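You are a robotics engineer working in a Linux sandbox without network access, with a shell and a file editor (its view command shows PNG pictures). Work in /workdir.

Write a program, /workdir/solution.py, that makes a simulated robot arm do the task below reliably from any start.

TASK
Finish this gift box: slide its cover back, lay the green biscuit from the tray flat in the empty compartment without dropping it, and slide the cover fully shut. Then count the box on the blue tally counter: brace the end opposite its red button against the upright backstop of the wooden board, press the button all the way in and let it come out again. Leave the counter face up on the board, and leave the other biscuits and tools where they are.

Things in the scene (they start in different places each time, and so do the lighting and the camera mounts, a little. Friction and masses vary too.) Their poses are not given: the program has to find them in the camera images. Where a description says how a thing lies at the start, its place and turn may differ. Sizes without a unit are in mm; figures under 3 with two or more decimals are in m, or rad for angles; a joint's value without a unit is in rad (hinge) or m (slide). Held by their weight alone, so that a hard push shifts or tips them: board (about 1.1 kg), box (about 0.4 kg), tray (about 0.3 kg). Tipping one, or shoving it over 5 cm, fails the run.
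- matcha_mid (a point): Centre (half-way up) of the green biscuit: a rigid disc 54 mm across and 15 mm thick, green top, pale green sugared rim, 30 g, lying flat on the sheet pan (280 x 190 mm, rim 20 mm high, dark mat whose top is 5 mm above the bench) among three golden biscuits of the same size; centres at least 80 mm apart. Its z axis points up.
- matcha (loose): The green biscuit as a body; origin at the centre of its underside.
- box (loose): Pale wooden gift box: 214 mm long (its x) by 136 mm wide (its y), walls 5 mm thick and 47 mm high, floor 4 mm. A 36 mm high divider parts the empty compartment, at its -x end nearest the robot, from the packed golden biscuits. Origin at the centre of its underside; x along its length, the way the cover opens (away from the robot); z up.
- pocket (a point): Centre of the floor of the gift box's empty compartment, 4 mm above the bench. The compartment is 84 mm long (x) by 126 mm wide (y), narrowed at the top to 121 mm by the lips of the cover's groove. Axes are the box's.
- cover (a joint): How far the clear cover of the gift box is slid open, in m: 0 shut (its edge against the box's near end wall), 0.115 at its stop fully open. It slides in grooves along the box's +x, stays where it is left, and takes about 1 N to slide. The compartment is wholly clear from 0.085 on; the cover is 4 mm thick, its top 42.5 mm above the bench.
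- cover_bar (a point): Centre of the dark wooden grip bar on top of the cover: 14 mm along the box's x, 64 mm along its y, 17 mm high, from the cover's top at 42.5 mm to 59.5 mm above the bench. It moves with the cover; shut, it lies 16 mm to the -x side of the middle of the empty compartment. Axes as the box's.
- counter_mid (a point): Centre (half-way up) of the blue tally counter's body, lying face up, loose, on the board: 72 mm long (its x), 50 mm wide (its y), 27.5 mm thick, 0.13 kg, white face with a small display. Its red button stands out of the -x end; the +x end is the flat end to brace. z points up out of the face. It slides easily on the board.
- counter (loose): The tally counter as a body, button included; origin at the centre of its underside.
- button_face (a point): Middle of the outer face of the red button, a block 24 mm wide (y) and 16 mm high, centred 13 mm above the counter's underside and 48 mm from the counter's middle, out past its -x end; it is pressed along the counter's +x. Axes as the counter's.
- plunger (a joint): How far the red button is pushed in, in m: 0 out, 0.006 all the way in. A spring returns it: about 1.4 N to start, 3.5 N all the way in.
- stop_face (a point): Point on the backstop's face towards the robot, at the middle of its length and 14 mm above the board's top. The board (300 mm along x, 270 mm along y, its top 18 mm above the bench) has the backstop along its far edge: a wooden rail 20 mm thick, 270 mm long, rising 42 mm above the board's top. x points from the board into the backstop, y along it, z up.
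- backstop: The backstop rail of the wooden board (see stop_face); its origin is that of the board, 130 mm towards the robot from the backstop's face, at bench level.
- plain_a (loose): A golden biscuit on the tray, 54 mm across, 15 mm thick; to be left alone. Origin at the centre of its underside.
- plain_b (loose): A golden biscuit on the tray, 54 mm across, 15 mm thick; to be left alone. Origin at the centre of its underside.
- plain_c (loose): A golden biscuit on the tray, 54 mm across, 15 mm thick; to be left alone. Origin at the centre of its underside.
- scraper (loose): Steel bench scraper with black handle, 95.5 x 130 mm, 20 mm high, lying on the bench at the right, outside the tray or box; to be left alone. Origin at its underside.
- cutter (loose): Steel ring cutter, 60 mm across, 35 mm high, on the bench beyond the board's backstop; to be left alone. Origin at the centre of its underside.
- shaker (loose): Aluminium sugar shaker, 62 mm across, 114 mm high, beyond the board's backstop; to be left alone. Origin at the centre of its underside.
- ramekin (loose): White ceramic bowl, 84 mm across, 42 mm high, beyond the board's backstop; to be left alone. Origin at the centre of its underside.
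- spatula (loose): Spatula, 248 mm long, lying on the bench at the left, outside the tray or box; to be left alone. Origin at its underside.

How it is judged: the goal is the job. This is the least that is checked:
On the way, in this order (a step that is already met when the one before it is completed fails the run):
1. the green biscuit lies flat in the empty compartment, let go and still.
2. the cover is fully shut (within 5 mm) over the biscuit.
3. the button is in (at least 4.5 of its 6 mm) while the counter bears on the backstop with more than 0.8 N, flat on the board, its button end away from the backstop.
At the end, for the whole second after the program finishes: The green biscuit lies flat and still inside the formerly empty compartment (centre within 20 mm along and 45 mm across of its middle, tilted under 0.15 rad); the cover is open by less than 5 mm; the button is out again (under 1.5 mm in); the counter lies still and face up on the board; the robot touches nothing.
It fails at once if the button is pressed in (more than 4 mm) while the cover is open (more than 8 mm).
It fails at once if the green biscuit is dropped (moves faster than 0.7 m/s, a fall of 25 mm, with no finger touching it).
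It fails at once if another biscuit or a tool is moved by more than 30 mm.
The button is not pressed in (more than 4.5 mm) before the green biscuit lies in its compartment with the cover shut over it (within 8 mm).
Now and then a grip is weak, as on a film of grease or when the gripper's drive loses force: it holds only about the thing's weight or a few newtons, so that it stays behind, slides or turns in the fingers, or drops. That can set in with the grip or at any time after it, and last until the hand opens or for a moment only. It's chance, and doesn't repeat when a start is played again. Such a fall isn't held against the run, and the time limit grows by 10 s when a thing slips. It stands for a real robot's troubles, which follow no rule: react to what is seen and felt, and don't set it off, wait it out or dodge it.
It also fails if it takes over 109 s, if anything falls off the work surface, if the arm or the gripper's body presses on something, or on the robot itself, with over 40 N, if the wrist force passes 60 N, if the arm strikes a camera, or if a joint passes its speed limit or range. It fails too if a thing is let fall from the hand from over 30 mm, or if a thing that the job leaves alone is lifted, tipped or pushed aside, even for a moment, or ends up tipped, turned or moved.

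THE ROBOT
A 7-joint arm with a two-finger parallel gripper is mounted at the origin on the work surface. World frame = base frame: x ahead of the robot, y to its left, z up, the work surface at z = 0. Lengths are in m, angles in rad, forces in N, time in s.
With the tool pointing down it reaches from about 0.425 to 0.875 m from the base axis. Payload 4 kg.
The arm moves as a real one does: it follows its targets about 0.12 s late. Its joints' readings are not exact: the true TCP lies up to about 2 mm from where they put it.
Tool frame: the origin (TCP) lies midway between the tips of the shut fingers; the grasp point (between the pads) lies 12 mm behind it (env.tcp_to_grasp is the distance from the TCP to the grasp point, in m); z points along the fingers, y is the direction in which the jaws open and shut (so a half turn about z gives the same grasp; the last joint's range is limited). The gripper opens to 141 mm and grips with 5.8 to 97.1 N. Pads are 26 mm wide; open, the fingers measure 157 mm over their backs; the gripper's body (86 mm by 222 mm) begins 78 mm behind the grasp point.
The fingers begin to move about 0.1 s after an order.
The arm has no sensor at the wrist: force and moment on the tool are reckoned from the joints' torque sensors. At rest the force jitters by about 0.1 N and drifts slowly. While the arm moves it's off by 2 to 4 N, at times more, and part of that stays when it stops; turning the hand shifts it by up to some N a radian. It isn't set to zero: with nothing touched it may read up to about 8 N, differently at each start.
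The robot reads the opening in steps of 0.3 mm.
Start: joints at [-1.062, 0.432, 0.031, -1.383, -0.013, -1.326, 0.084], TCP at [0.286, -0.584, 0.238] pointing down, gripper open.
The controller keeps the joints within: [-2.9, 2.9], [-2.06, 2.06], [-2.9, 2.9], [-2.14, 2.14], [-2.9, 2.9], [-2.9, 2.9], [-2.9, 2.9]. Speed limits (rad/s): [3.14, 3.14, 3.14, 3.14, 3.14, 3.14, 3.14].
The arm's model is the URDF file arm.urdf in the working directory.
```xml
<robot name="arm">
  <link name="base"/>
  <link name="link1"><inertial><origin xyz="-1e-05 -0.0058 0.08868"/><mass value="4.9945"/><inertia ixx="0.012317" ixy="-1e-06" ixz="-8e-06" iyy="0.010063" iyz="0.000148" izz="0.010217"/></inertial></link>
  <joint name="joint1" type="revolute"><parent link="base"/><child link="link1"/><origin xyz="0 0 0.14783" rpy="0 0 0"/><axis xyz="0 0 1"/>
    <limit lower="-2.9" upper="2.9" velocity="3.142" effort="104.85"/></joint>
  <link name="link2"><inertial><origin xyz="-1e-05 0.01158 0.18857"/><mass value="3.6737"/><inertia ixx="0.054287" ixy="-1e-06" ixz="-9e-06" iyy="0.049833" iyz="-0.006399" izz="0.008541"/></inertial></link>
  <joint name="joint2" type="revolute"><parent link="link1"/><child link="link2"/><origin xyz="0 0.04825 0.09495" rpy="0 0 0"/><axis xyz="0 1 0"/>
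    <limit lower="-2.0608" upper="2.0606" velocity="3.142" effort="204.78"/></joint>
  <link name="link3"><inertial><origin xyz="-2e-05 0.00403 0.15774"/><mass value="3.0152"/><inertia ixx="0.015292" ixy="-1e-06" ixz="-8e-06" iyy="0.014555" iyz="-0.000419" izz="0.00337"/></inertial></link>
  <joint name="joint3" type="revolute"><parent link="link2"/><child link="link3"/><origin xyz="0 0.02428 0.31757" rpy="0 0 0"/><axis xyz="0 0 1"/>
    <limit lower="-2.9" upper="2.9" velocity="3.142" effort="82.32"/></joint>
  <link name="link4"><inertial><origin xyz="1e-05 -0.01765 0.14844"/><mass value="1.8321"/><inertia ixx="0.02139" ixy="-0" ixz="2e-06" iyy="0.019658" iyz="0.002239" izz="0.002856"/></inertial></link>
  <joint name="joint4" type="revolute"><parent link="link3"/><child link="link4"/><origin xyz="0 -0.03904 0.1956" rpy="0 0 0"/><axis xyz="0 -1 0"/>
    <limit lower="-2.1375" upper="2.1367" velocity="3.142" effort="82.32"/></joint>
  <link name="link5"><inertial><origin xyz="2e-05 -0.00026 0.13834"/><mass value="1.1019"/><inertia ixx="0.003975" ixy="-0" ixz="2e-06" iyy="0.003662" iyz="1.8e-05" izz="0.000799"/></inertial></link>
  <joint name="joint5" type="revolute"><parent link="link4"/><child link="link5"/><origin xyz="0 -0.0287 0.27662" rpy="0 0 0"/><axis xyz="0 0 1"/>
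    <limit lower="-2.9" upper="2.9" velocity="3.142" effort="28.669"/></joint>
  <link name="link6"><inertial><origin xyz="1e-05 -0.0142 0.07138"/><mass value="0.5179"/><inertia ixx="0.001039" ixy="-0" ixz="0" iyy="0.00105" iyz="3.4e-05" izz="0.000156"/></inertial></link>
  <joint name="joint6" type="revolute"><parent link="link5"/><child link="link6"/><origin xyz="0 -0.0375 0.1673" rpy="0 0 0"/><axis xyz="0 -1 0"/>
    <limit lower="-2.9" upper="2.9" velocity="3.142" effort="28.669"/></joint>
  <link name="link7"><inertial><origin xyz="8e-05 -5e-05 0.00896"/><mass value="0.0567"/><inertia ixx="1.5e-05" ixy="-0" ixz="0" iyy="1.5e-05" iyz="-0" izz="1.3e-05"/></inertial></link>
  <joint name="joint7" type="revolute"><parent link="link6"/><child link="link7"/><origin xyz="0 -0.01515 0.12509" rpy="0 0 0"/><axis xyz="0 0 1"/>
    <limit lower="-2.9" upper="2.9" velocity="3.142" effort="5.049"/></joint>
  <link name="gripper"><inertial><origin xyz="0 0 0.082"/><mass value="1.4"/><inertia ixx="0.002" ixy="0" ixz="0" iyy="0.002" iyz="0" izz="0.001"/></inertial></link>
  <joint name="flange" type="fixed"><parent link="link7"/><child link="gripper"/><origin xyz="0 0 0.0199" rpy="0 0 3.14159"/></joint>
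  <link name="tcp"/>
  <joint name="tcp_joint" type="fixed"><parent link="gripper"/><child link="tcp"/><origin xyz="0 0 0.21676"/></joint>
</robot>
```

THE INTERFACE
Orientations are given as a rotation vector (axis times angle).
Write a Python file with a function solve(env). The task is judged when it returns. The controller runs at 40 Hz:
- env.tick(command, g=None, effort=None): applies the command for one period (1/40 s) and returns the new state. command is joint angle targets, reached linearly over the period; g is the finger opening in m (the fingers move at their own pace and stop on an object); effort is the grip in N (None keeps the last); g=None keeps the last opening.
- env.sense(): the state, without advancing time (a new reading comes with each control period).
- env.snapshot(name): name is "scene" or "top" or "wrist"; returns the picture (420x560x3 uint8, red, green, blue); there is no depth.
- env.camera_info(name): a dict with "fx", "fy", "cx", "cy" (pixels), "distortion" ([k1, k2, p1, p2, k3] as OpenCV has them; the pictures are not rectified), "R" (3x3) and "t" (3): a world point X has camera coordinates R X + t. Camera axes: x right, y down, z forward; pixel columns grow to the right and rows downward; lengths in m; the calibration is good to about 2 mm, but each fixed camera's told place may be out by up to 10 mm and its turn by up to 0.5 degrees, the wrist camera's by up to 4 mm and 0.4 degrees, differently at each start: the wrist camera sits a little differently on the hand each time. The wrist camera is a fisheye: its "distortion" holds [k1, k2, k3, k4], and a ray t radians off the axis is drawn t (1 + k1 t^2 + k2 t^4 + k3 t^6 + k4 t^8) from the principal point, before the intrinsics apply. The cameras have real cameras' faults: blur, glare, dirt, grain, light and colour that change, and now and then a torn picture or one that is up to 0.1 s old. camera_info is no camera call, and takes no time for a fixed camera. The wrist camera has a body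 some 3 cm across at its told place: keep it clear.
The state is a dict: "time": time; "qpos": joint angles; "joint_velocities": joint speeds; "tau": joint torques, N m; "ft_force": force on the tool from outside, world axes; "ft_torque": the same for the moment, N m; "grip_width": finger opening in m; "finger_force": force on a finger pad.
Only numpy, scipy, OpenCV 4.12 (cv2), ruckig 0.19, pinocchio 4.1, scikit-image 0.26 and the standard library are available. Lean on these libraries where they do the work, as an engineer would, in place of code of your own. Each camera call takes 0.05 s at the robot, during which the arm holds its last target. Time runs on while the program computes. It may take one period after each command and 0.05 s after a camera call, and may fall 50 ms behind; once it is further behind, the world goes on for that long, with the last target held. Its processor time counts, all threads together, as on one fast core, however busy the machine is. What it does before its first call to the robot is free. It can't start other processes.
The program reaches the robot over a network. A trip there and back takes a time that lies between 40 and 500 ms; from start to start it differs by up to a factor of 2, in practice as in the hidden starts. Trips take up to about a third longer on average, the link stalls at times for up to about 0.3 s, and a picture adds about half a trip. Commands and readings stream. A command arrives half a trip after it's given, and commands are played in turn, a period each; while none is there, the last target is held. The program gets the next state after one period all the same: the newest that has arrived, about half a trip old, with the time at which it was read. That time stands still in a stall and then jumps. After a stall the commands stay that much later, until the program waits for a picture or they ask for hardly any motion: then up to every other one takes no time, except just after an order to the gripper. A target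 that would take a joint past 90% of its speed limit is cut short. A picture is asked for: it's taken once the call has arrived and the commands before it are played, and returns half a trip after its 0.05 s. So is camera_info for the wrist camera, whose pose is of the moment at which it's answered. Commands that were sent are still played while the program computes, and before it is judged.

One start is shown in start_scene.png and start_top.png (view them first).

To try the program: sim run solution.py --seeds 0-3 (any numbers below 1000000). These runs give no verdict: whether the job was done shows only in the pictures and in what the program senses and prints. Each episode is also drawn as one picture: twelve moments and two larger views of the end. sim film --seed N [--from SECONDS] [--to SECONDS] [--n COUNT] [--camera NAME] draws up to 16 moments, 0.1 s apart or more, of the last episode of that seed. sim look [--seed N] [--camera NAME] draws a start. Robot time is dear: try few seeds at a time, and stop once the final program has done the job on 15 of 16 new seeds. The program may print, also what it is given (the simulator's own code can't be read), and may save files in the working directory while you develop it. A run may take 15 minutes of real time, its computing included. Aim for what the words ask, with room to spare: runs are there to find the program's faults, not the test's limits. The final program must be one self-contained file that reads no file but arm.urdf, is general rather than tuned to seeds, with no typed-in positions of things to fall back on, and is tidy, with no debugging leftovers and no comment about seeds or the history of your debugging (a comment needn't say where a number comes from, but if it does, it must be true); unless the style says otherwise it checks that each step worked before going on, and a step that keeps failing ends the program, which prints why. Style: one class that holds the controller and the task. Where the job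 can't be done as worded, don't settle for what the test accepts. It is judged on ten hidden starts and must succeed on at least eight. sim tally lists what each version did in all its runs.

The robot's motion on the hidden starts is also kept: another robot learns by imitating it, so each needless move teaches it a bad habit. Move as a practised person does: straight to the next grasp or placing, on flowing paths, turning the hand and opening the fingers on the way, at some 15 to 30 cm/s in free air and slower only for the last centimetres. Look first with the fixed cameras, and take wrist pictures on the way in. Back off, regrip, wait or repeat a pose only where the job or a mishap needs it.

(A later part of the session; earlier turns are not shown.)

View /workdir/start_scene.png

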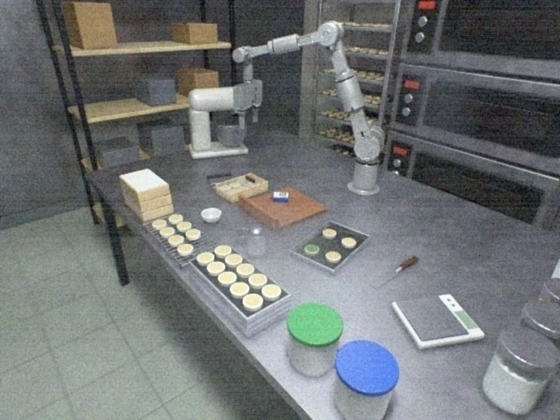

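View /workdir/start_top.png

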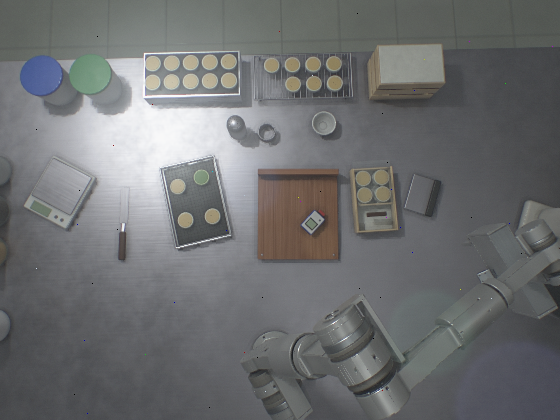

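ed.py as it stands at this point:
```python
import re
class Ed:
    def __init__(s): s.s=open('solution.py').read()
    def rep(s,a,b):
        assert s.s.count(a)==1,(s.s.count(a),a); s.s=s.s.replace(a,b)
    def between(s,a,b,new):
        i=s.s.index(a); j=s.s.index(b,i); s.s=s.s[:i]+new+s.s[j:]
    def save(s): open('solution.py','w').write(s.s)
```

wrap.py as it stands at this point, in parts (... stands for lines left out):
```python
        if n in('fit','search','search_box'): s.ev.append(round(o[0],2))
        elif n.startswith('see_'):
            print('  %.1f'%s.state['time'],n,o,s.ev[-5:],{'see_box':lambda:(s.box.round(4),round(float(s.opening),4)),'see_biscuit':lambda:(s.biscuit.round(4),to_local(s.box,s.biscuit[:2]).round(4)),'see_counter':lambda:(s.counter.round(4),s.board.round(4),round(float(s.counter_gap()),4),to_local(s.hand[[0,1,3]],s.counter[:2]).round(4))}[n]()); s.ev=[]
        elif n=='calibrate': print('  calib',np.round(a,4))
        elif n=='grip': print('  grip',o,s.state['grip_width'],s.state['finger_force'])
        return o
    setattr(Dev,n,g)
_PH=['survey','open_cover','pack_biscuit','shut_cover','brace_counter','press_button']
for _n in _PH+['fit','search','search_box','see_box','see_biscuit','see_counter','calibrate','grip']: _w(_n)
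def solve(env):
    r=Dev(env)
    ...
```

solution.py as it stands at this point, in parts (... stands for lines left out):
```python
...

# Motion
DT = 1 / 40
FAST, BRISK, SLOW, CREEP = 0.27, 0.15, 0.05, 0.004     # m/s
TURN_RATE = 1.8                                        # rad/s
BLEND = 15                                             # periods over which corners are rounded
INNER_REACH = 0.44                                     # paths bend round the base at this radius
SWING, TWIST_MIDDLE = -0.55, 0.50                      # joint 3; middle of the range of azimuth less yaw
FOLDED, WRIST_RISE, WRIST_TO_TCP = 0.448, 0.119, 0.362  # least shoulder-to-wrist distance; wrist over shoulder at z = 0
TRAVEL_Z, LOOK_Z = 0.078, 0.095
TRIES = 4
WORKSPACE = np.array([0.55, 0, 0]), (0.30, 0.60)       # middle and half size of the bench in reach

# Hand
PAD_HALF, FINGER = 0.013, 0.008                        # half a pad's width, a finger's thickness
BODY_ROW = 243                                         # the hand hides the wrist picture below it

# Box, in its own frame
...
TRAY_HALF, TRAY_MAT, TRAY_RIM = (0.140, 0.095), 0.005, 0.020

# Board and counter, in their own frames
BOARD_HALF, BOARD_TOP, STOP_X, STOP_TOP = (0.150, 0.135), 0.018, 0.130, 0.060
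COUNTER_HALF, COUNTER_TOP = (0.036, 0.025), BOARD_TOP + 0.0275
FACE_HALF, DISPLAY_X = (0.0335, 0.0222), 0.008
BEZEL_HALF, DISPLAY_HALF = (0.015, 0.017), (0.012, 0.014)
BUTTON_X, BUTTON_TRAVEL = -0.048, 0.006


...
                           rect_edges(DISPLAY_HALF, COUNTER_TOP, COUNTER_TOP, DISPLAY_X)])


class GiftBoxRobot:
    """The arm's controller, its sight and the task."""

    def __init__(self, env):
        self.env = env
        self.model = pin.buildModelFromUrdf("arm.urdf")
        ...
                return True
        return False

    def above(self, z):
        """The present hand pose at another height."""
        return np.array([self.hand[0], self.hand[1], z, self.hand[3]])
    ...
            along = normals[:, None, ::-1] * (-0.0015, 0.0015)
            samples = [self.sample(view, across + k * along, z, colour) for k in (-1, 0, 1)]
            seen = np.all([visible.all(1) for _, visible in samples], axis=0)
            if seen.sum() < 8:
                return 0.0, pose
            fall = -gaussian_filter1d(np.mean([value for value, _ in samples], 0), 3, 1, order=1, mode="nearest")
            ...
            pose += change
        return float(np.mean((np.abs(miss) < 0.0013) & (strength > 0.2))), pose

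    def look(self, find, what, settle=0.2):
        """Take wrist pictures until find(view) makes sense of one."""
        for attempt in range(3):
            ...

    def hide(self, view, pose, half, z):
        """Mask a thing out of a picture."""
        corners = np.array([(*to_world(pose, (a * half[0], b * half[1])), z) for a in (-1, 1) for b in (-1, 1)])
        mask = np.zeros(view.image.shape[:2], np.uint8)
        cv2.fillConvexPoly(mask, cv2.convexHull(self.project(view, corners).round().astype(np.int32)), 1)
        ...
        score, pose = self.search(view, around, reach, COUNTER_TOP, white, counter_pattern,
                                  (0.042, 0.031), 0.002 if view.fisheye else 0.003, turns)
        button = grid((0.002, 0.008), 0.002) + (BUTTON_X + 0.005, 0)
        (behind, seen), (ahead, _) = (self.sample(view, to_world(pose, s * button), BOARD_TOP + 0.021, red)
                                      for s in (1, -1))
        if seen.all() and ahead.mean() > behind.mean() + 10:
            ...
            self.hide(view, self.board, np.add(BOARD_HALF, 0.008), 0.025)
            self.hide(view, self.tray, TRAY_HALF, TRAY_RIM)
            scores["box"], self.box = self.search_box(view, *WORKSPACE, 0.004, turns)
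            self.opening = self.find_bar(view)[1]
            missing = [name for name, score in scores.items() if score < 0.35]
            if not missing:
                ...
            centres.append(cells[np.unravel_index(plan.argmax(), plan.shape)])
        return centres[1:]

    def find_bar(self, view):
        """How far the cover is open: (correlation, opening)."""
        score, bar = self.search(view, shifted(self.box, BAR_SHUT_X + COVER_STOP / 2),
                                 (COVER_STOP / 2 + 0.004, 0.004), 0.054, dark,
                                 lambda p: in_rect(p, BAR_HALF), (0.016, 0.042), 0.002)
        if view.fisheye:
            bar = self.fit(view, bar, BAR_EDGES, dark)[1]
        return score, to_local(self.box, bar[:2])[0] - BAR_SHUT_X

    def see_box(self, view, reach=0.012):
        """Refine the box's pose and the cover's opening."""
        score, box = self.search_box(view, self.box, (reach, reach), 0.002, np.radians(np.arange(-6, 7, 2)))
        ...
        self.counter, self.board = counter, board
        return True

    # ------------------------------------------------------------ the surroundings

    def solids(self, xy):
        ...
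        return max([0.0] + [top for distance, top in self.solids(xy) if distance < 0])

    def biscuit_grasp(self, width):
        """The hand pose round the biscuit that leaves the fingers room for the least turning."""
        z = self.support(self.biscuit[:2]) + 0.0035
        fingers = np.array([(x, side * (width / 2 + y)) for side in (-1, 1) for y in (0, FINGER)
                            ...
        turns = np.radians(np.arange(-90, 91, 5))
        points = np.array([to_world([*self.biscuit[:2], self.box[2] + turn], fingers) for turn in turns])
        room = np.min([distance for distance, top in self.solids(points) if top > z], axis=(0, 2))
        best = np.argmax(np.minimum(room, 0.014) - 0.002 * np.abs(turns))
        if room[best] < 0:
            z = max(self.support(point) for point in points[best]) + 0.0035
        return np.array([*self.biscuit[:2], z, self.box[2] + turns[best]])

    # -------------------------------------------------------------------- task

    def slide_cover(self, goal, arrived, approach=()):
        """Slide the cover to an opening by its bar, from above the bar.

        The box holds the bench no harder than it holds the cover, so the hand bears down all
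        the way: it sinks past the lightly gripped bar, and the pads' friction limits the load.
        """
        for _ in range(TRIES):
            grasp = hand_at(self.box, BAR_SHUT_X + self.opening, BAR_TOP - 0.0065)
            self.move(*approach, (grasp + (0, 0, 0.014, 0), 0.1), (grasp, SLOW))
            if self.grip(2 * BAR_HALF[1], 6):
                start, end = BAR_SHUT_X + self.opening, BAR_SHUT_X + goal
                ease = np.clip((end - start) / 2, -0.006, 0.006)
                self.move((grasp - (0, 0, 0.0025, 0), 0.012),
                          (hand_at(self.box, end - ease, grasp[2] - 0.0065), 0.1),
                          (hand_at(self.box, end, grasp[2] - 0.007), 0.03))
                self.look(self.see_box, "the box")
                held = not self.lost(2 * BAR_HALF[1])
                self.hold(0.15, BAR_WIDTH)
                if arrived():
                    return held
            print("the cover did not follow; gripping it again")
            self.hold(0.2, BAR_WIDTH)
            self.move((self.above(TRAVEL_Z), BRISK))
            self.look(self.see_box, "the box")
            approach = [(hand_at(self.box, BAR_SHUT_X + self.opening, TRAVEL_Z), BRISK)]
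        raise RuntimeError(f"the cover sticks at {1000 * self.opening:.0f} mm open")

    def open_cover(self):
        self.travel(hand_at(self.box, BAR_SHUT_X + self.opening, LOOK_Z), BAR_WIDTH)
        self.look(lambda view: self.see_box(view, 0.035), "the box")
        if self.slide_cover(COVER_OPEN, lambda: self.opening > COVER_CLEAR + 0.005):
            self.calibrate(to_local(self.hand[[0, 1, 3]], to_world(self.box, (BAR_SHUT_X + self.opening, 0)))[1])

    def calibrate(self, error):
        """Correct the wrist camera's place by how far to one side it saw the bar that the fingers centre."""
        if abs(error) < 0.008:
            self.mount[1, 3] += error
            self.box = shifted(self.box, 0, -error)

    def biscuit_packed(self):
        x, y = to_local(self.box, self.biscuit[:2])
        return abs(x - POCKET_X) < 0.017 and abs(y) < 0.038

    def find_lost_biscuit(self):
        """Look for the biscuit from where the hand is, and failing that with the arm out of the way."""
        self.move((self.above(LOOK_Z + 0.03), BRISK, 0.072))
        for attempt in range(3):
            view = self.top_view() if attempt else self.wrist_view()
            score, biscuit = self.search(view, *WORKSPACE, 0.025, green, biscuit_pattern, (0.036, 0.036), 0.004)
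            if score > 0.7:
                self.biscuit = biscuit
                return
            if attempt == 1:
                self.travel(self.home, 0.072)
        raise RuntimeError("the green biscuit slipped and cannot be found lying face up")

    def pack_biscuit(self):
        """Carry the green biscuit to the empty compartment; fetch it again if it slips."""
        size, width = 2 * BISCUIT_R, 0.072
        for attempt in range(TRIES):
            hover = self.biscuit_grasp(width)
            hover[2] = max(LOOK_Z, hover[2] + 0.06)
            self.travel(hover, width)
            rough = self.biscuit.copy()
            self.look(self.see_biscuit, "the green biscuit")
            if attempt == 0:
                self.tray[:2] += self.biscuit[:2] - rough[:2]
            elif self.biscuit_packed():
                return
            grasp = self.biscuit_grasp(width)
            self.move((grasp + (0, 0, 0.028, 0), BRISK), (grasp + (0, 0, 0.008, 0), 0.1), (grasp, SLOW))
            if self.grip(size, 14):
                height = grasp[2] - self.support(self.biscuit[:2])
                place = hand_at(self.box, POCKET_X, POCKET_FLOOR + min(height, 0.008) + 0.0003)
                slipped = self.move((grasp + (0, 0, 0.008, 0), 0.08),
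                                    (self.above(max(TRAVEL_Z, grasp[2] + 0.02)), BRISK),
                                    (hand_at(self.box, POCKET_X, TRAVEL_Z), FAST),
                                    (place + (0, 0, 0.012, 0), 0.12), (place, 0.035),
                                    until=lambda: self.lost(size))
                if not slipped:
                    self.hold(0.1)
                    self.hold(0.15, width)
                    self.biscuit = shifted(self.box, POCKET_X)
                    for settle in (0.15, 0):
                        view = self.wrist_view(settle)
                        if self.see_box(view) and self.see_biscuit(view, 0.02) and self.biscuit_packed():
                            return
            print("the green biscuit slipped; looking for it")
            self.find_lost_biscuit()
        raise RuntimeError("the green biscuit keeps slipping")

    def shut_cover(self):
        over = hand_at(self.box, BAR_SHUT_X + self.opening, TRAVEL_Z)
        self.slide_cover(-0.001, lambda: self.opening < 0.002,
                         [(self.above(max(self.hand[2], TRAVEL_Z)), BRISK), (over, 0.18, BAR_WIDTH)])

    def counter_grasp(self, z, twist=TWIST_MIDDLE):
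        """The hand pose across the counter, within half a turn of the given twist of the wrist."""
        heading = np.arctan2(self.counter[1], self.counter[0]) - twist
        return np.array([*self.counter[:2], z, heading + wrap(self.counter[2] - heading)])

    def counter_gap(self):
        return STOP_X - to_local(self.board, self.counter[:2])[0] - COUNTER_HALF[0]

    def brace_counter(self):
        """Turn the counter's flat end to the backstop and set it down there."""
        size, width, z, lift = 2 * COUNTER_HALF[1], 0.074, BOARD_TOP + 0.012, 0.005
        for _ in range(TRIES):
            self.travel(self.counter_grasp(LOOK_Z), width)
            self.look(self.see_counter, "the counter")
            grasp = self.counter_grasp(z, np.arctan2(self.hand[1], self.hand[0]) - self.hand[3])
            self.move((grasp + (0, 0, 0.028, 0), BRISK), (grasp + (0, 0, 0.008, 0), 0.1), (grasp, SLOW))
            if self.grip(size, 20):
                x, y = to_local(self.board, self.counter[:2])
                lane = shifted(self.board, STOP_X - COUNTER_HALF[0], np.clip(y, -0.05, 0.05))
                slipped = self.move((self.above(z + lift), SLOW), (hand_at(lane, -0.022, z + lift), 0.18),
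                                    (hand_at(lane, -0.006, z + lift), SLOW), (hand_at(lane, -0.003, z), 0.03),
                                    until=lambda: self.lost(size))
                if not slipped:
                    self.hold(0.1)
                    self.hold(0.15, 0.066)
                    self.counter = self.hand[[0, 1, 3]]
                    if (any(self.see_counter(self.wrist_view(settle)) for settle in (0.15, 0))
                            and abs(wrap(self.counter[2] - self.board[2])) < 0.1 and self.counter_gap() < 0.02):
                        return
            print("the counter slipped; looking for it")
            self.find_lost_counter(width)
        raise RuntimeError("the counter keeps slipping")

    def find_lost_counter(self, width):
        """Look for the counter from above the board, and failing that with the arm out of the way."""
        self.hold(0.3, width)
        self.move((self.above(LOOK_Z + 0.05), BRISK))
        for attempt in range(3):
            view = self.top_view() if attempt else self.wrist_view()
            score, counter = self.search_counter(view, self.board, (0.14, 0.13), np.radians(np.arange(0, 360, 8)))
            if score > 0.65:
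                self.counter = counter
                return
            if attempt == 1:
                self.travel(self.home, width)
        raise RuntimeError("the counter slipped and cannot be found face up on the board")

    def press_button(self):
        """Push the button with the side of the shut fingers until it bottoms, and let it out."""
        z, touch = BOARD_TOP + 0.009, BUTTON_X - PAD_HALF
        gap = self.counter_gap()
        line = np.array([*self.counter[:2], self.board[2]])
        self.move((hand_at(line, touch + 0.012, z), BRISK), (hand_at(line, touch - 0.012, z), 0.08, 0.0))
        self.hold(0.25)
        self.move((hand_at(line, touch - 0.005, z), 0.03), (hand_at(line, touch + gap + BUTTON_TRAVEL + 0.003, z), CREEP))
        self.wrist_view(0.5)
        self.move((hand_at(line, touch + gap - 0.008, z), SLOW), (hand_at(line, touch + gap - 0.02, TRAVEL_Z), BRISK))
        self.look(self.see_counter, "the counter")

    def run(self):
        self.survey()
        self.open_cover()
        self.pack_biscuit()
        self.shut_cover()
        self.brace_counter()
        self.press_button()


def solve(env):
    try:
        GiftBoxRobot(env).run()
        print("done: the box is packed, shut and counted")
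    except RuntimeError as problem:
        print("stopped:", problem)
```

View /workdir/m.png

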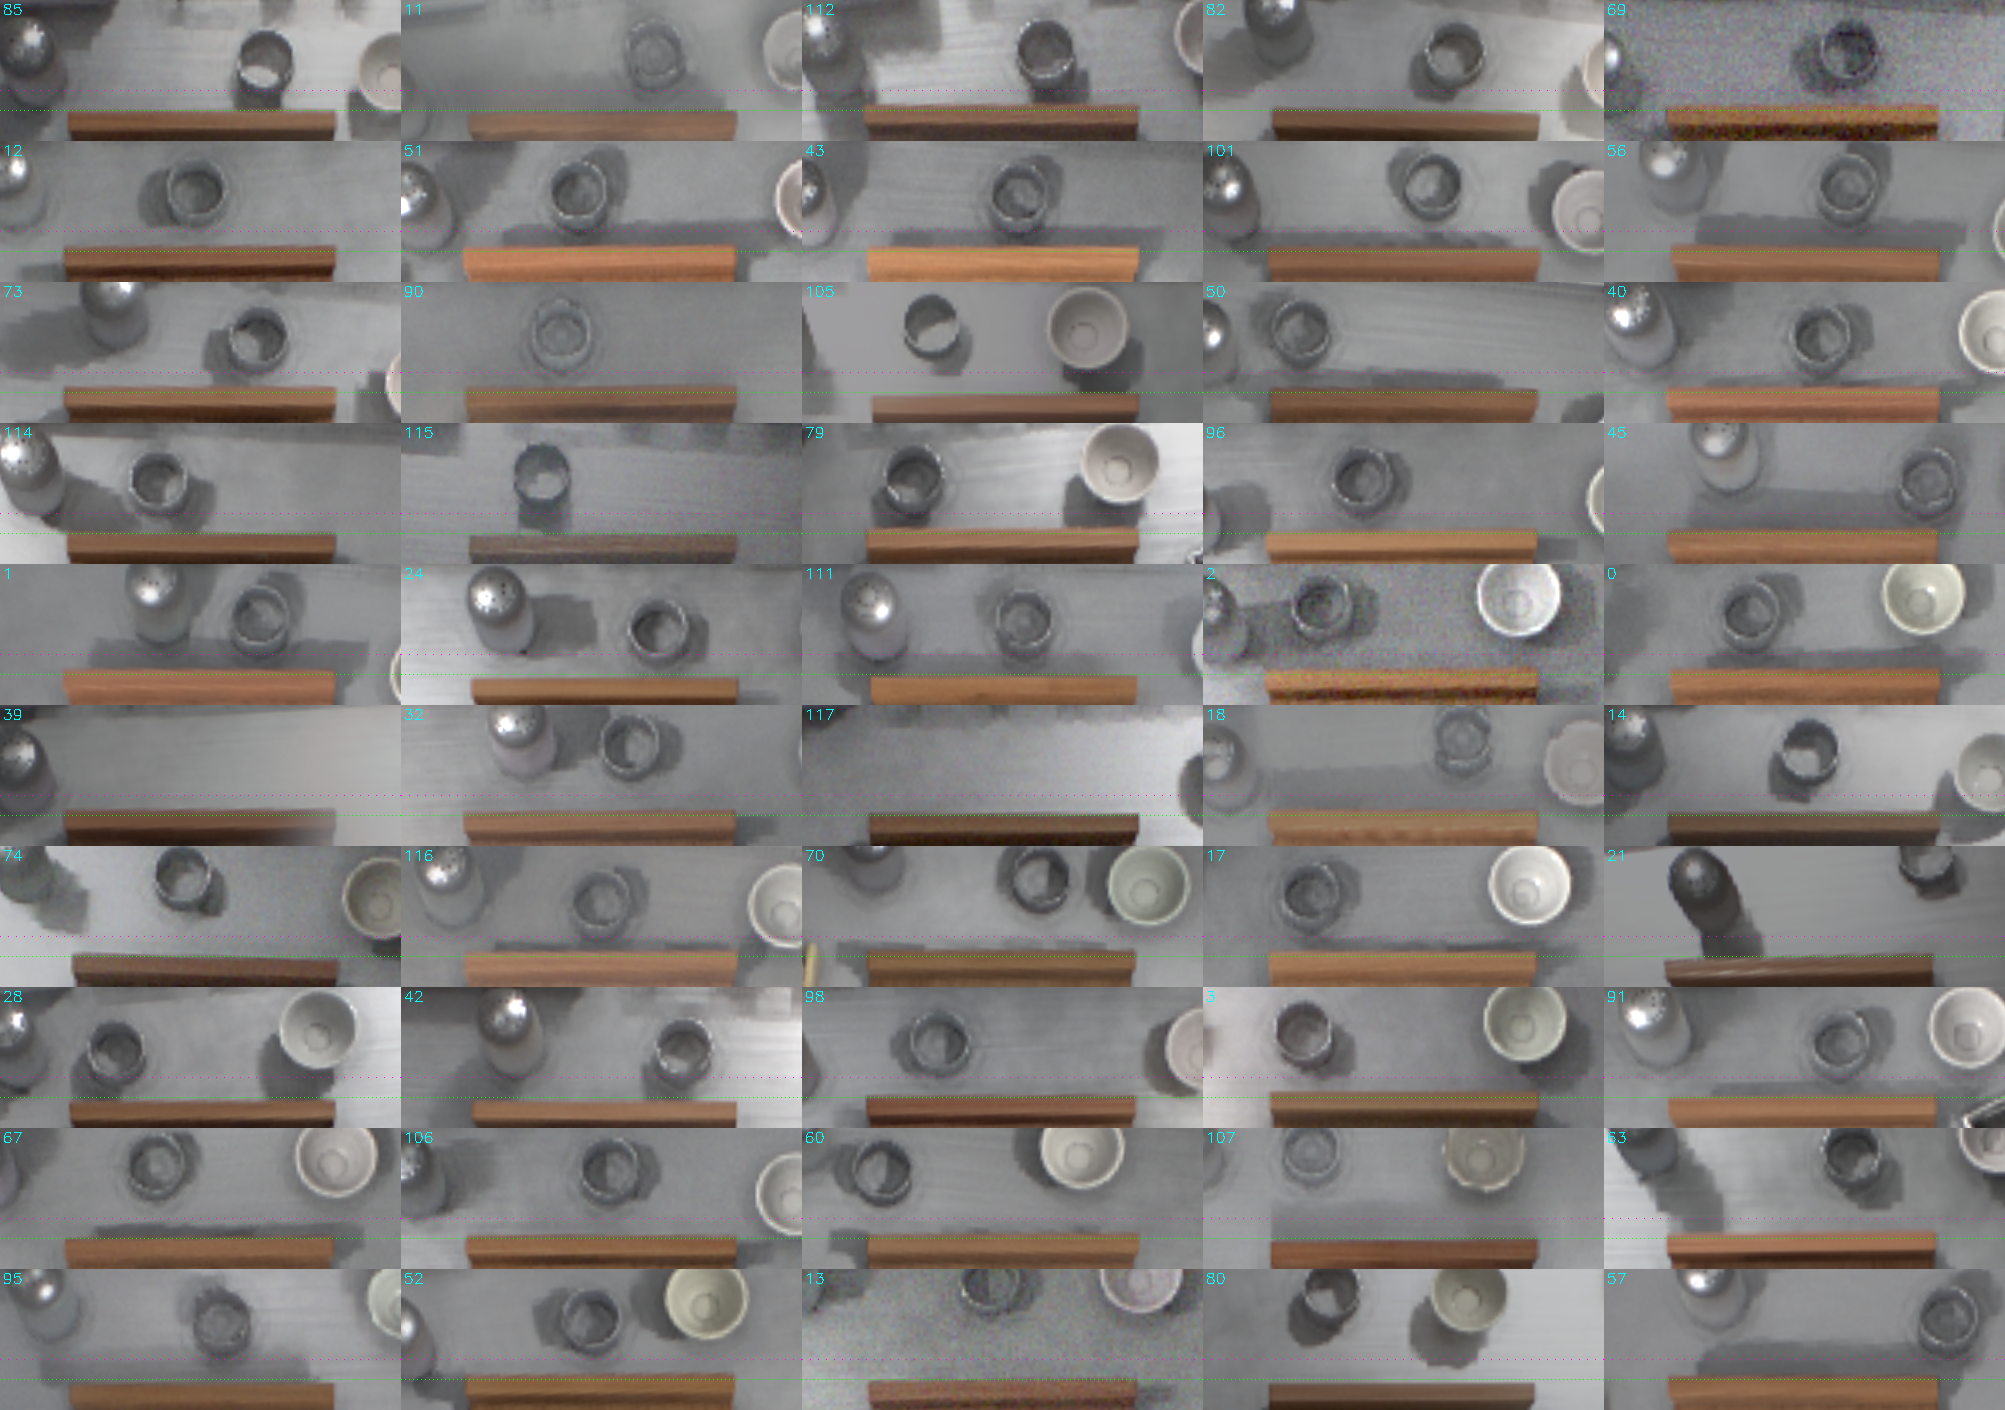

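```bash
cd /workdir; python - <<'E'
from ed import Ed
e=Ed()
e.between("    def look(self","    def hide(",'''    def look(self, see, what=None, settle=0.2):
        """Take wrist pictures, searching ever wider, until see(view, reach) makes sense of one.

        Failing that the task ends, if the thing is named; otherwise the answer is False.
        """
        for attempt, reach in enumerate((0.03, 0.06, 0.10)):
            if see(self.wrist_view(0 if attempt else settle), reach):
                return True
        if what:
            raise RuntimeError(f"the wrist camera cannot make out {what}")
        return False

''')
e.between("    def see_box(","    # ------------------------------------------------------------ the surr",'''    def see_box(self, view, reach):
        """Refine the box's pose and the cover's opening."""
        score, box = self.search_box(view, self.box, (reach, reach), 0.002, np.radians(np.arange(-8, 9, 2)))
        share, box = self.fit(view, box, BOX_EDGES, any_colour, (0.003, 0.002, 0.0015))
        bar_score, opening = self.find_bar(view, box)
        if score < 0.4 or share < 0.5 or bar_score < 0.4:
            return False
        self.box, self.opening = box, opening
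        return True

    def see_biscuit(self, view, reach):
        """Refine the green biscuit's position; its height follows from what it lies on."""
        biscuit = self.biscuit
        for span in (reach, 0.015):
            z = self.support(biscuit[:2]) + BISCUIT_H
            score, biscuit = self.search(view, biscuit, (span, span), z, green, biscuit_pattern, (0.034, 0.034), 0.002)
        if score < 0.62:
            return False
        self.biscuit[:2] = self.fit(view, biscuit, disc_edges((0, 0), BISCUIT_TOP_R, z), dark, (0.0025, 0.002))[1][:2]
        return True

    def see_counter(self, view, reach):
        """Refine the poses of the counter and the board."""
        turns = np.arange(-20, 21, 4) if reach < 0.05 else np.arange(0, 360, 6)
        score, counter = self.search_counter(view, self.counter, (reach, reach), np.radians(turns))
        share, counter = self.fit(view, counter, COUNTER_EDGES, white, (0.0025, 0.0015, 0.0015))
        if score < 0.55 or share < 0.6:
            return False
        board = self.search(view, self.board, (reach, reach), 0.025, orange, board_pattern,
                            (0.170, 0.155), 0.004, np.radians([-3, 0, 3]))[1]
        share, board = self.fit(view, board, BOARD_EDGES, warm, (0.016, 0.008, 0.004, 0.003))
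        if share < 0.4:
            return False
        self.counter, self.board = counter, board
        return True

    def see_button_out(self, view, reach):
        """Whether the counter lies face up with its button's face back in its place."""
        if not self.see_counter(view, reach):
            return False
        button = self.fit(view, self.counter, BUTTON_EDGES, red, (0.006, 0.002))[1]
        return to_local(self.counter, button[:2])[0] < BUTTON_TRAVEL / 2

''')
e.rep("def find_bar(self, view):","def find_bar(self, view, box):")
e.rep("self.search(view, shifted(self.box, BAR_SHUT_X + COVER_STOP / 2)","self.search(view, shifted(box, BAR_SHUT_X + COVER_STOP / 2)")
e.rep("return score, to_local(self.box, bar[:2])[0]","return score, to_local(box, bar[:2])[0]")
e.rep("self.find_bar(view)[1]","self.find_bar(view, self.box)[1]")
e.rep("seen.sum() < 8","seen.sum() < 4")
e.rep("BUTTON_X, BUTTON_TRAVEL = -0.048, 0.006","BUTTON_X, BUTTON_TOP, BUTTON_TRAVEL = -0.048, BOARD_TOP + 0.021, 0.006")
e.rep("s * button), BOARD_TOP + 0.021, red)","s * button), BUTTON_TOP, red)")
e.rep("\n\n\nclass Gift","\nBUTTON_EDGES = line_edge((BUTTON_X, -0.012), (BUTTON_X, 0.012), (-1, 0), BUTTON_TOP, BUTTON_TOP)\n\n\nclass Gift")
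e.rep("BOARD_HALF, BOARD_TOP, STOP_X, STOP_TOP = (0.150, 0.135), 0.018, 0.130, 0.060","BOARD_HALF, BOARD_TOP = (0.150, 0.135), 0.018\nSTOP_X, STOP_BACK, STOP_TOP = 0.130, 0.150, 0.060")
e.rep("BODY_ROW = ","BODY_HALF = (0.043, 0.111)\nBODY_ROW = ")
e.rep("""        best = np.argmax(np.minimum(room, 0.014) - 0.002 * np.abs(turns))
""","""        body = grid(BODY_HALF, np.array(BODY_HALF[0])).reshape(-1, 2).clip(np.negative(BODY_HALF), BODY_HALF)
        bodies = np.array([to_world([*self.biscuit[:2], self.box[2] + turn], body) for turn in turns])
        beyond_stop = rect_distance(to_local(self.board, bodies), (0.3, 0.3), (STOP_BACK + 0.3, 0))
        overhang = np.maximum(-beyond_stop, 0).max(1)
        best = np.argmax(np.minimum(room, 0.014) - 0.002 * np.abs(turns) - 0.08 * overhang)
""".replace("grid(BODY_HALF, np.array(BODY_HALF[0])).reshape(-1, 2).clip(np.negative(BODY_HALF), BODY_HALF)","CORNERS * BODY_HALF"))
e.rep('''"""The hand pose round the biscuit that leaves the fingers room for the least turning."""''','''"""The hand pose round the biscuit that leaves the fingers room for the least turning,
        and keeps the gripper's body from the tall things beyond the backstop."""''')
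e.rep("corners = np.array([(*to_world(pose, (a * half[0], b * half[1])), z) for a in (-1, 1) for b in (-1, 1)])","corners = np.c_[to_world(pose, CORNERS * half), np.full(4, z)]")
e.rep("\n\n\ndef rot(","\n\nCORNERS = np.array([(-1, -1), (-1, 1), (1, 1), (1, -1)])\n\n\ndef rot(")
e.between("    def slide_cover(","def solve(",'''    def slide_cover(self, goal, arrived, approach=()):
        """Slide the cover by its bar towards an opening, until arrived() says it is there.

        The box holds the bench no harder than it holds the cover, so the hand bears down all
        the way: it sinks past the lightly gripped bar, and the pads' friction limits the load.
        """
        size, z = 2 * BAR_HALF[1], BAR_TOP - 0.0065
        for _ in range(TRIES):
            grasp = hand_at(self.box, BAR_SHUT_X + self.opening, z)
            self.move(*approach, (grasp + (0, 0, 0.014, 0), 0.1), (grasp, SLOW))
            if self.grip(size, 6):
                way = np.sign(goal - self.opening)
                end = BAR_SHUT_X + goal + way * ARM_GIVE
                if not self.move((grasp - (0, 0, 0.0025, 0), 0.012),
                                 (hand_at(self.box, end - way * 0.006, z - 0.006), 0.1),
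                                 (hand_at(self.box, end, z - 0.0065), 0.03), until=lambda: self.lost(size)):
                    self.look(self.see_box, "the box")
                    if not arrived() and abs(goal - self.opening) < 0.012:
                        self.move((hand_at(self.hand[PLAN], goal - self.opening, z - 0.007), 0.03))
                        self.look(self.see_box, "the box")
                    if arrived():
                        self.calibrate()
                        self.hold(0.15, BAR_WIDTH)
                        return
            print("the cover did not follow; gripping it again")
            self.hold(0.2, BAR_WIDTH)
            self.move((self.above(TRAVEL_Z), BRISK))
            self.look(self.see_box, "the box")
            approach = [(hand_at(self.box, BAR_SHUT_X + self.opening, TRAVEL_Z), BRISK)]
        raise RuntimeError(f"the cover sticks at {1000 * self.opening:.0f} mm open")

    def calibrate(self):
        """Correct the wrist camera's place by how far to one side it saw the bar that the fingers centre."""
        error = to_local(self.box, self.forward(self.state["qpos"])[:2, 3])[1]
        if abs(error) < 0.008:
            self.mount[1, 3] -= error
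            self.box = shifted(self.box, 0, error)

    def open_cover(self):
        self.travel(hand_at(self.box, BAR_SHUT_X + self.opening, LOOK_Z), BAR_WIDTH)
        self.look(self.see_box, "the box")
        self.slide_cover(COVER_OPEN, lambda: self.opening > COVER_CLEAR + 0.005)

    def shut_cover(self):
        over = hand_at(self.box, BAR_SHUT_X + self.opening, TRAVEL_Z)
        self.slide_cover(-0.002, lambda: self.opening < 0.0025,
                         [(self.above(max(self.hand[2], TRAVEL_Z)), BRISK), (over, 0.18, BAR_WIDTH)])

    def biscuit_packed(self):
        x, y = to_local(self.box, self.biscuit[:2])
        return abs(x - POCKET_X) < 0.017 and abs(y) < 0.038

    def see_packing(self, view, reach):
        self.see_box(view, 0.015)
        return self.see_biscuit(view, 0.02) and self.biscuit_packed()

    def find_again(self, search, what, width):
        """Look for a thing that slipped from where the hand is, and failing that with the arm out of the way."""
        print(f"{what} slipped; looking for it")
        self.hold(0.15, width)
        self.move((self.above(LOOK_Z + 0.03), BRISK))
        for attempt in range(4):
            if attempt == 2:
                self.travel(self.home, width)
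            score, pose = search(self.top_view() if attempt else self.wrist_view())
            if score > 0.7:
                return pose
        raise RuntimeError(f"{what} slipped and cannot be found lying face up")

    def pack_biscuit(self):
        """Carry the green biscuit to the empty compartment; fetch it again if it slips."""
        size, width = 2 * BISCUIT_R, 0.072
        for attempt in range(TRIES):
            hover = self.biscuit_grasp(width)
            hover[2] = max(LOOK_Z, hover[2] + 0.06)
            self.travel(hover, width)
            rough = self.biscuit.copy()
            self.look(self.see_biscuit, "the green biscuit")
            if attempt == 0:
                self.tray[:2] += self.biscuit[:2] - rough[:2]
            elif self.biscuit_packed():
                return
            grasp = self.biscuit_grasp(width)
            self.move((grasp + (0, 0, 0.032, 0), BRISK), (grasp + (0, 0, 0.008, 0), 0.1), (grasp, SLOW))
            if self.grip(size, 14):
                height = min(grasp[2] - self.support(self.biscuit[:2]), 0.008)
                place = hand_at(self.box, POCKET_X, POCKET_FLOOR + height)
                if not self.move((grasp + (0, 0, 0.008, 0), 0.08),
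                                 (self.above(max(TRAVEL_Z, grasp[2] + 0.02)), BRISK),
                                 (hand_at(self.box, POCKET_X, TRAVEL_Z), FAST),
                                 (place + (0, 0, 0.012, 0), 0.12), (place, 0.035), until=lambda: self.lost(size)):
                    self.hold(0.1)
                    self.hold(0.15, width)
                    self.biscuit = shifted(self.box, POCKET_X)
                    if self.look(self.see_packing, settle=0.15):
                        return
            self.biscuit = self.find_again(
                lambda view: self.search(view, *WORKSPACE, 0.025, green, biscuit_pattern, (0.036, 0.036), 0.004),
                "the green biscuit", width)
        raise RuntimeError("the green biscuit keeps slipping")

    def counter_grasp(self, z):
        """The hand pose across the counter, turned the shorter way if the last joint allows it."""
        yaw = self.hand[3] + wrap(self.counter[2] - self.hand[3])
        twist = np.arctan2(self.counter[1], self.counter[0]) - yaw - TWIST_MIDDLE
        if abs(twist) > np.pi + (0.12 if abs(yaw - self.hand[3]) < 0.5 else 0):
            yaw += 2 * np.pi * np.sign(twist)
        return np.array([*self.counter[:2], z, yaw])

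    def counter_gap(self):
        return STOP_X - to_local(self.board, self.counter[:2])[0] - COUNTER_HALF[0]

    def pinch_pose(self, span, z, turn):
        """The hand pose with the jaws across the backstop, midway along a span from its back towards the button."""
        y = to_local(self.board, to_world(self.counter, (BUTTON_X, 0)))[1]
        return np.array([*to_world(self.board, (STOP_BACK - span / 2, y)), z, self.board[2] + turn])

    def brace_counter(self):
        """Turn the counter's flat end to the backstop, set it down there, and poise the hand over both."""
        size, width, z, lift = 2 * COUNTER_HALF[1], 0.072, BOARD_TOP + 0.013, 0.005
        for _ in range(TRIES):
            self.travel(self.counter_grasp(LOOK_Z), width)
            self.look(self.see_counter, "the counter")
            grasp = self.counter_grasp(z)
            self.move((grasp + (0, 0, 0.036, 0), BRISK), (grasp + (0, 0, 0.008, 0), 0.1), (grasp, SLOW))
            if self.grip(size, 20):
                y = np.clip(to_local(self.board, self.counter[:2])[1], -0.07, 0.07)
                lane = shifted(self.board, STOP_X - COUNTER_HALF[0], y)
                if not self.move((self.above(z + lift), SLOW), (hand_at(lane, -0.022, z + lift), 0.18),
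                                 (hand_at(lane, -0.006, z + lift), SLOW), (hand_at(lane, -0.002, z), 0.03),
                                 until=lambda: self.lost(size)):
                    self.hold(0.1)
                    self.hold(0.15, width)
                    self.counter = self.hand[PLAN]
                    hover = self.pinch_pose(FREE_SPAN, 0.082, -np.copysign(np.pi / 2, y))
                    self.move((self.above(0.072), BRISK), (hover, BRISK, FREE_SPAN + 0.017))
                    if (self.look(self.see_counter) and self.counter_gap() < 0.012
                            and abs(wrap(self.counter[2] - self.board[2])) < 0.12):
                        return
            self.counter = self.find_again(
                lambda view: self.search_counter(view, self.board, (0.15, 0.13), np.radians(np.arange(0, 360, 8))),
                "the counter", None if self.hand[2] > STOP_TOP else width)
        raise RuntimeError("the counter keeps slipping")

    def press_button(self):
        """Pinch the button and the backstop together, and let go.

        A plain push would slide the board away before the button bottomed. The pinch puts no
        load on the board, and the fingers' opening tells how far in the button is.
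        """
        z, pressed = BUTTON_TOP - 0.008, FREE_SPAN - BUTTON_TRAVEL
        turn = np.copysign(np.pi / 2, self.hand[3] - self.board[2])
        span = FREE_SPAN + max(self.counter_gap(), 0)
        wide = span + 0.015
        straddle, squeeze = self.pinch_pose(span, z, turn), self.pinch_pose(pressed, z, turn)
        self.move((straddle + (0, 0, 0.038, 0), 0.1, wide), (straddle + (0, 0, 0.008, 0), 0.1), (straddle, 0.04))
        for _ in range(TRIES):
            self.glide(squeeze, wide, pressed - 0.004, 0.6, 8)
            for _ in range(round(1.2 / DT)):
                if self.state["grip_width"] < pressed + 0.0006:
                    break
                self.step(self.hand)
            self.hold(0.15)
            width = self.state["grip_width"]
            self.glide(straddle, pressed, wide, 0.3)
            if width < pressed + 0.0012:
                break
            print("the button did not go all the way in; pressing again")
        self.move((self.above(0.082), BRISK))
        if abs(width - pressed) > 0.0012:
            raise RuntimeError(f"the fingers shut to {1000 * width:.1f} mm, not {1000 * pressed:.0f} mm, on the button")
        if not self.look(self.see_button_out):
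            raise RuntimeError("the counter is not seen face up with its button out again")

    def run(self):
        self.survey()
        self.open_cover()
        self.pack_biscuit()
        self.shut_cover()
        self.brace_counter()
        self.press_button()


''')
e.rep("    def above(self",'''    def glide(self, goal, width_from, width_to, seconds, effort=None):
        """Shift the hand a little and work the fingers in step with it."""
        start = self.hand
        for share in (1 - np.cos(np.linspace(0, np.pi, round(seconds / DT) + 1)[1:])) / 2:
            self.step(start + share * (goal - start), width_from + share * (width_to - width_from), effort)

    def above(self''')
e.rep("\n\nCORNERS =","\nFREE_SPAN = STOP_BACK - STOP_X + COUNTER_HALF[0] - BUTTON_X    # backstop's back to the braced counter's button\n\nPLAN = [0, 1, 3]                                       # the part of a hand pose that is a pose on the bench\nCORNERS =")
e.rep("FAST, BRISK, SLOW, CREEP = 0.27, 0.15, 0.05, 0.004     # m/s","FAST, BRISK, SLOW = 0.27, 0.15, 0.05                   # m/s")
e.rep("TRAVEL_Z, LOOK_Z","ARM_GIVE = 0.004                                       # how far the arm stops short when sliding the cover\nTRAVEL_Z, LOOK_Z")
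e.save()
w=open('wrap.py').read()
w=w.replace("elif n=='calibrate': print('  calib',np.round(a,4))","elif n=='calibrate': print('  calib',s.mount[1,3].round(4))\n        elif n=='glide': print('  glide',s.state['grip_width'],s.state['finger_force'])").replace("'calibrate','grip']","'calibrate','grip','glide']")
open('wrap.py','w').write(w)
E
cat solution.py wrap.py > dev.py; sim run dev.py --seeds 0-2
```

```text
seed 0: ran (42.23 s, 0.83 s of it while the program computed)
  peaks (forces smoothed over 0.04 s; joint_speed as a share of its limit): {'wrist_N': 11.72, 'joint_speed': 0.58}
  printed:
    0.1 survey
    0.5 open_cover
      6.0 see_box True [0.78, 0.72, 0.74, 0.79, 0.69] (array([ 0.4299,  0.444 , -0.1177]), 0.014)
      grip True 0.063984 6.001096665859222
      9.8 see_box True [0.53, 0.75, 0.64, 1.0] (array([ 0.4299,  0.4446, -0.1114]), 0.1073)
      calib 0.0164
    10.0 pack_biscuit
      14.5 see_biscuit True [0.96, 0.96, 0.62] (array([ 0.5603, -0.4061,  0.    ]), array([ 0.2241, -0.8324]))
      grip True 0.05443799999999999 0.01778816047590226
      21.9 see_box True [0.8, 0.91, 0.86, 1.0] (array([ 0.4294,  0.4448, -0.1134]), 0.1084)
      21.9 see_biscuit True [0.86, 0.86, 0.71] (array([ 0.3737,  0.4519, -0.1114]), array([-0.0561,  0.0008]))
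    21.9 shut_cover
      grip True 0.06372599999999999 5.998211279511452
      26.8 see_box True [0.82, 0.77, 0.71, 0.55] (array([ 0.4306,  0.4439, -0.1166]), -0.003)
      calib 0.0171
    26.9 brace_counter
      30.4 see_counter True [0.77, 1.0, 0.83, 0.93] (array([ 0.6086,  0.02  , -3.1307]), array([ 0.5786, -0.0568, -0.1161]), 0.0731, array([-0.0053, -0.0005]))
      grip True 0.049794 11.957897990942001
      37.1 see_counter True [0.82, 1.0, 0.75, 0.71] (array([ 0.679 ,  0.0031, -0.1252]), array([ 0.5776, -0.0513, -0.1258]), 0.0002, array([-0.0012, -0.0053]))
    37.1 press_button
      glide 0.11197199999999999 0.0
      glide 0.097782 7.99255795776844
      40.7 see_counter True [0.83, 1.0, 0.74, 0.73] (array([ 0.6788,  0.004 , -0.113 ]), array([ 0.5776, -0.0507, -0.1208]), 0.0, array([-0.0009, -0.0043]))
    DONE
    key 0976
seed 1: ran (35.44 s, 0.77 s of it while the program computed)
  peaks (forces smoothed over 0.04 s; joint_speed as a share of its limit): {'wrist_N': 11.42, 'joint_speed': 0.58}
  printed:
    0.1 survey
    0.3 open_cover
      2.9 see_box True [0.94, 0.85, 0.91, 0.85, 0.66] (array([ 0.4082, -0.3205, -0.0415]), 0.0176)
      grip True 0.063984 5.99947527050972
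      6.4 see_box True [0.65, 0.84, 0.69, 0.61] (array([ 0.4088, -0.317 , -0.0434]), 0.1024)
      calib 0.0208
    6.6 pack_biscuit
      10.6 see_biscuit True [0.96, 0.96, 1.0] (array([0.4476, 0.4203, 0.    ]), array([0.0067, 0.7412]))
      grip True 0.053663999999999996 14.046262800693512
      17.4 see_box True [0.82, 0.89, 0.89, 1.0] (array([ 0.4086, -0.3219, -0.0494]), 0.1024)
      17.4 see_biscuit True [0.89, 0.89, 1.0] (array([ 0.3483, -0.3173, -0.0434]), array([-0.0605,  0.0016]))
    17.4 shut_cover
      grip True 0.063984 6.001033633947372
      21.9 see_box True [0.86, 0.83, 0.69, 0.57] (array([ 0.4088, -0.3235, -0.0459]), -0.0014)
      calib 0.0212
    22.1 brace_counter
      25.2 see_counter True [0.86, 1.0, 0.77, 0.83] (array([ 0.6343,  0.1309, -0.8325]), array([0.5805, 0.0955, 0.0704]), 0.0379, array([0.0133, 0.0019]))
      grip True 0.049794 19.984397292137146
      30.6 see_counter True [0.87, 1.0, 0.78, 0.7] (array([0.6718, 0.1337, 0.0749]), array([0.5815, 0.0954, 0.0684]), 0.0013, array([-0.0002, -0.0043]))
    30.6 press_button
      glide 0.10500599999999999 2.067631781101227
      glide 0.099072 2.664544992148876
      34.0 see_counter True [0.86, 1.0, 0.79, 0.68] (array([0.6721, 0.1349, 0.0874]), array([0.5804, 0.0959, 0.0715]), -0.0002, array([-0.0014, -0.0043]))
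    DONE
    key 6800
seed 2: ran (44.38 s, 0.84 s of it while the program computed)
  peaks (forces smoothed over 0.04 s; joint_speed as a share of its limit): {'wrist_N': 13.44, 'joint_speed': 0.58}
  printed:
    0.1 survey
    0.4 open_cover
      5.4 see_box True [0.83, 0.91, 0.91, 0.73, 0.78] (array([0.3911, 0.3175, 0.0106]), 0.0188)
      grip True 0.063984 6.150323152542114
      8.9 see_box True [0.66, 0.79, 0.6, 0.52] (array([0.3922, 0.3193, 0.011 ]), 0.1061)
      calib 0.0172
    9.1 pack_biscuit
      12.9 see_biscuit True [0.96, 0.96, 1.0] (array([ 0.3916, -0.3626,  0.    ]), array([-0.0081, -0.6826]))
      grip True 0.053663999999999996 14.045273512601852
    the green biscuit slipped; looking for it
      17.7 see_biscuit True [0.96, 0.96, 0.96, 0.92] (array([ 0.3912, -0.3588,  0.    ]), array([-0.0085, -0.6788]))
      grip True 0.053663999999999996 15.4095858335495
      24.6 see_box True [0.86, 0.84, 0.64, 1.0] (array([0.3914, 0.3181, 0.0114]), 0.1067)
      24.6 see_biscuit True [0.88, 0.88, 0.35] (array([0.3369, 0.3183, 0.011 ]), array([-0.0545,  0.0009]))
    24.6 shut_cover
      grip True 0.06372599999999999 6.124982312321663
      29.3 see_box True [0.93, 0.9, 0.63, 0.82] (array([0.3915, 0.3162, 0.0068]), -0.0003)
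      calib 0.0176
    29.5 brace_counter
      32.7 see_counter True [0.84, 1.0, 0.73, 0.72] (array([ 0.5784, -0.0272,  2.9984]), array([ 0.5705, -0.0047, -0.1009]), 0.0839, array([-0.0008,  0.0026]))
      grip True 0.049794 13.031233996152878
      39.4 see_counter True [0.85, 1.0, 0.77, 0.76] (array([ 0.6609, -0.0362, -0.0922]), array([ 0.5685, -0.0098, -0.0772]), -0.0003, array([-0.0006,  0.0048]))
    39.4 press_button
      glide 0.10732799999999999 0.0
      glide 0.09803999999999999 7.970571890473366
      42.9 see_counter True [0.87, 1.0, 0.78, 0.72] (array([ 0.6607, -0.0362, -0.1075]), array([ 0.5689, -0.0074, -0.1003]), -0.0002, array([-0.0008,  0.004 ]))
    DONE
    key 1169
seed 0 drawn, picture: /workdir/pics/film_14_0.png
seed 1 drawn, picture: /workdir/pics/film_14_1.png
seed 2 drawn, picture: /workdir/pics/film_14_2.png
3 run
```

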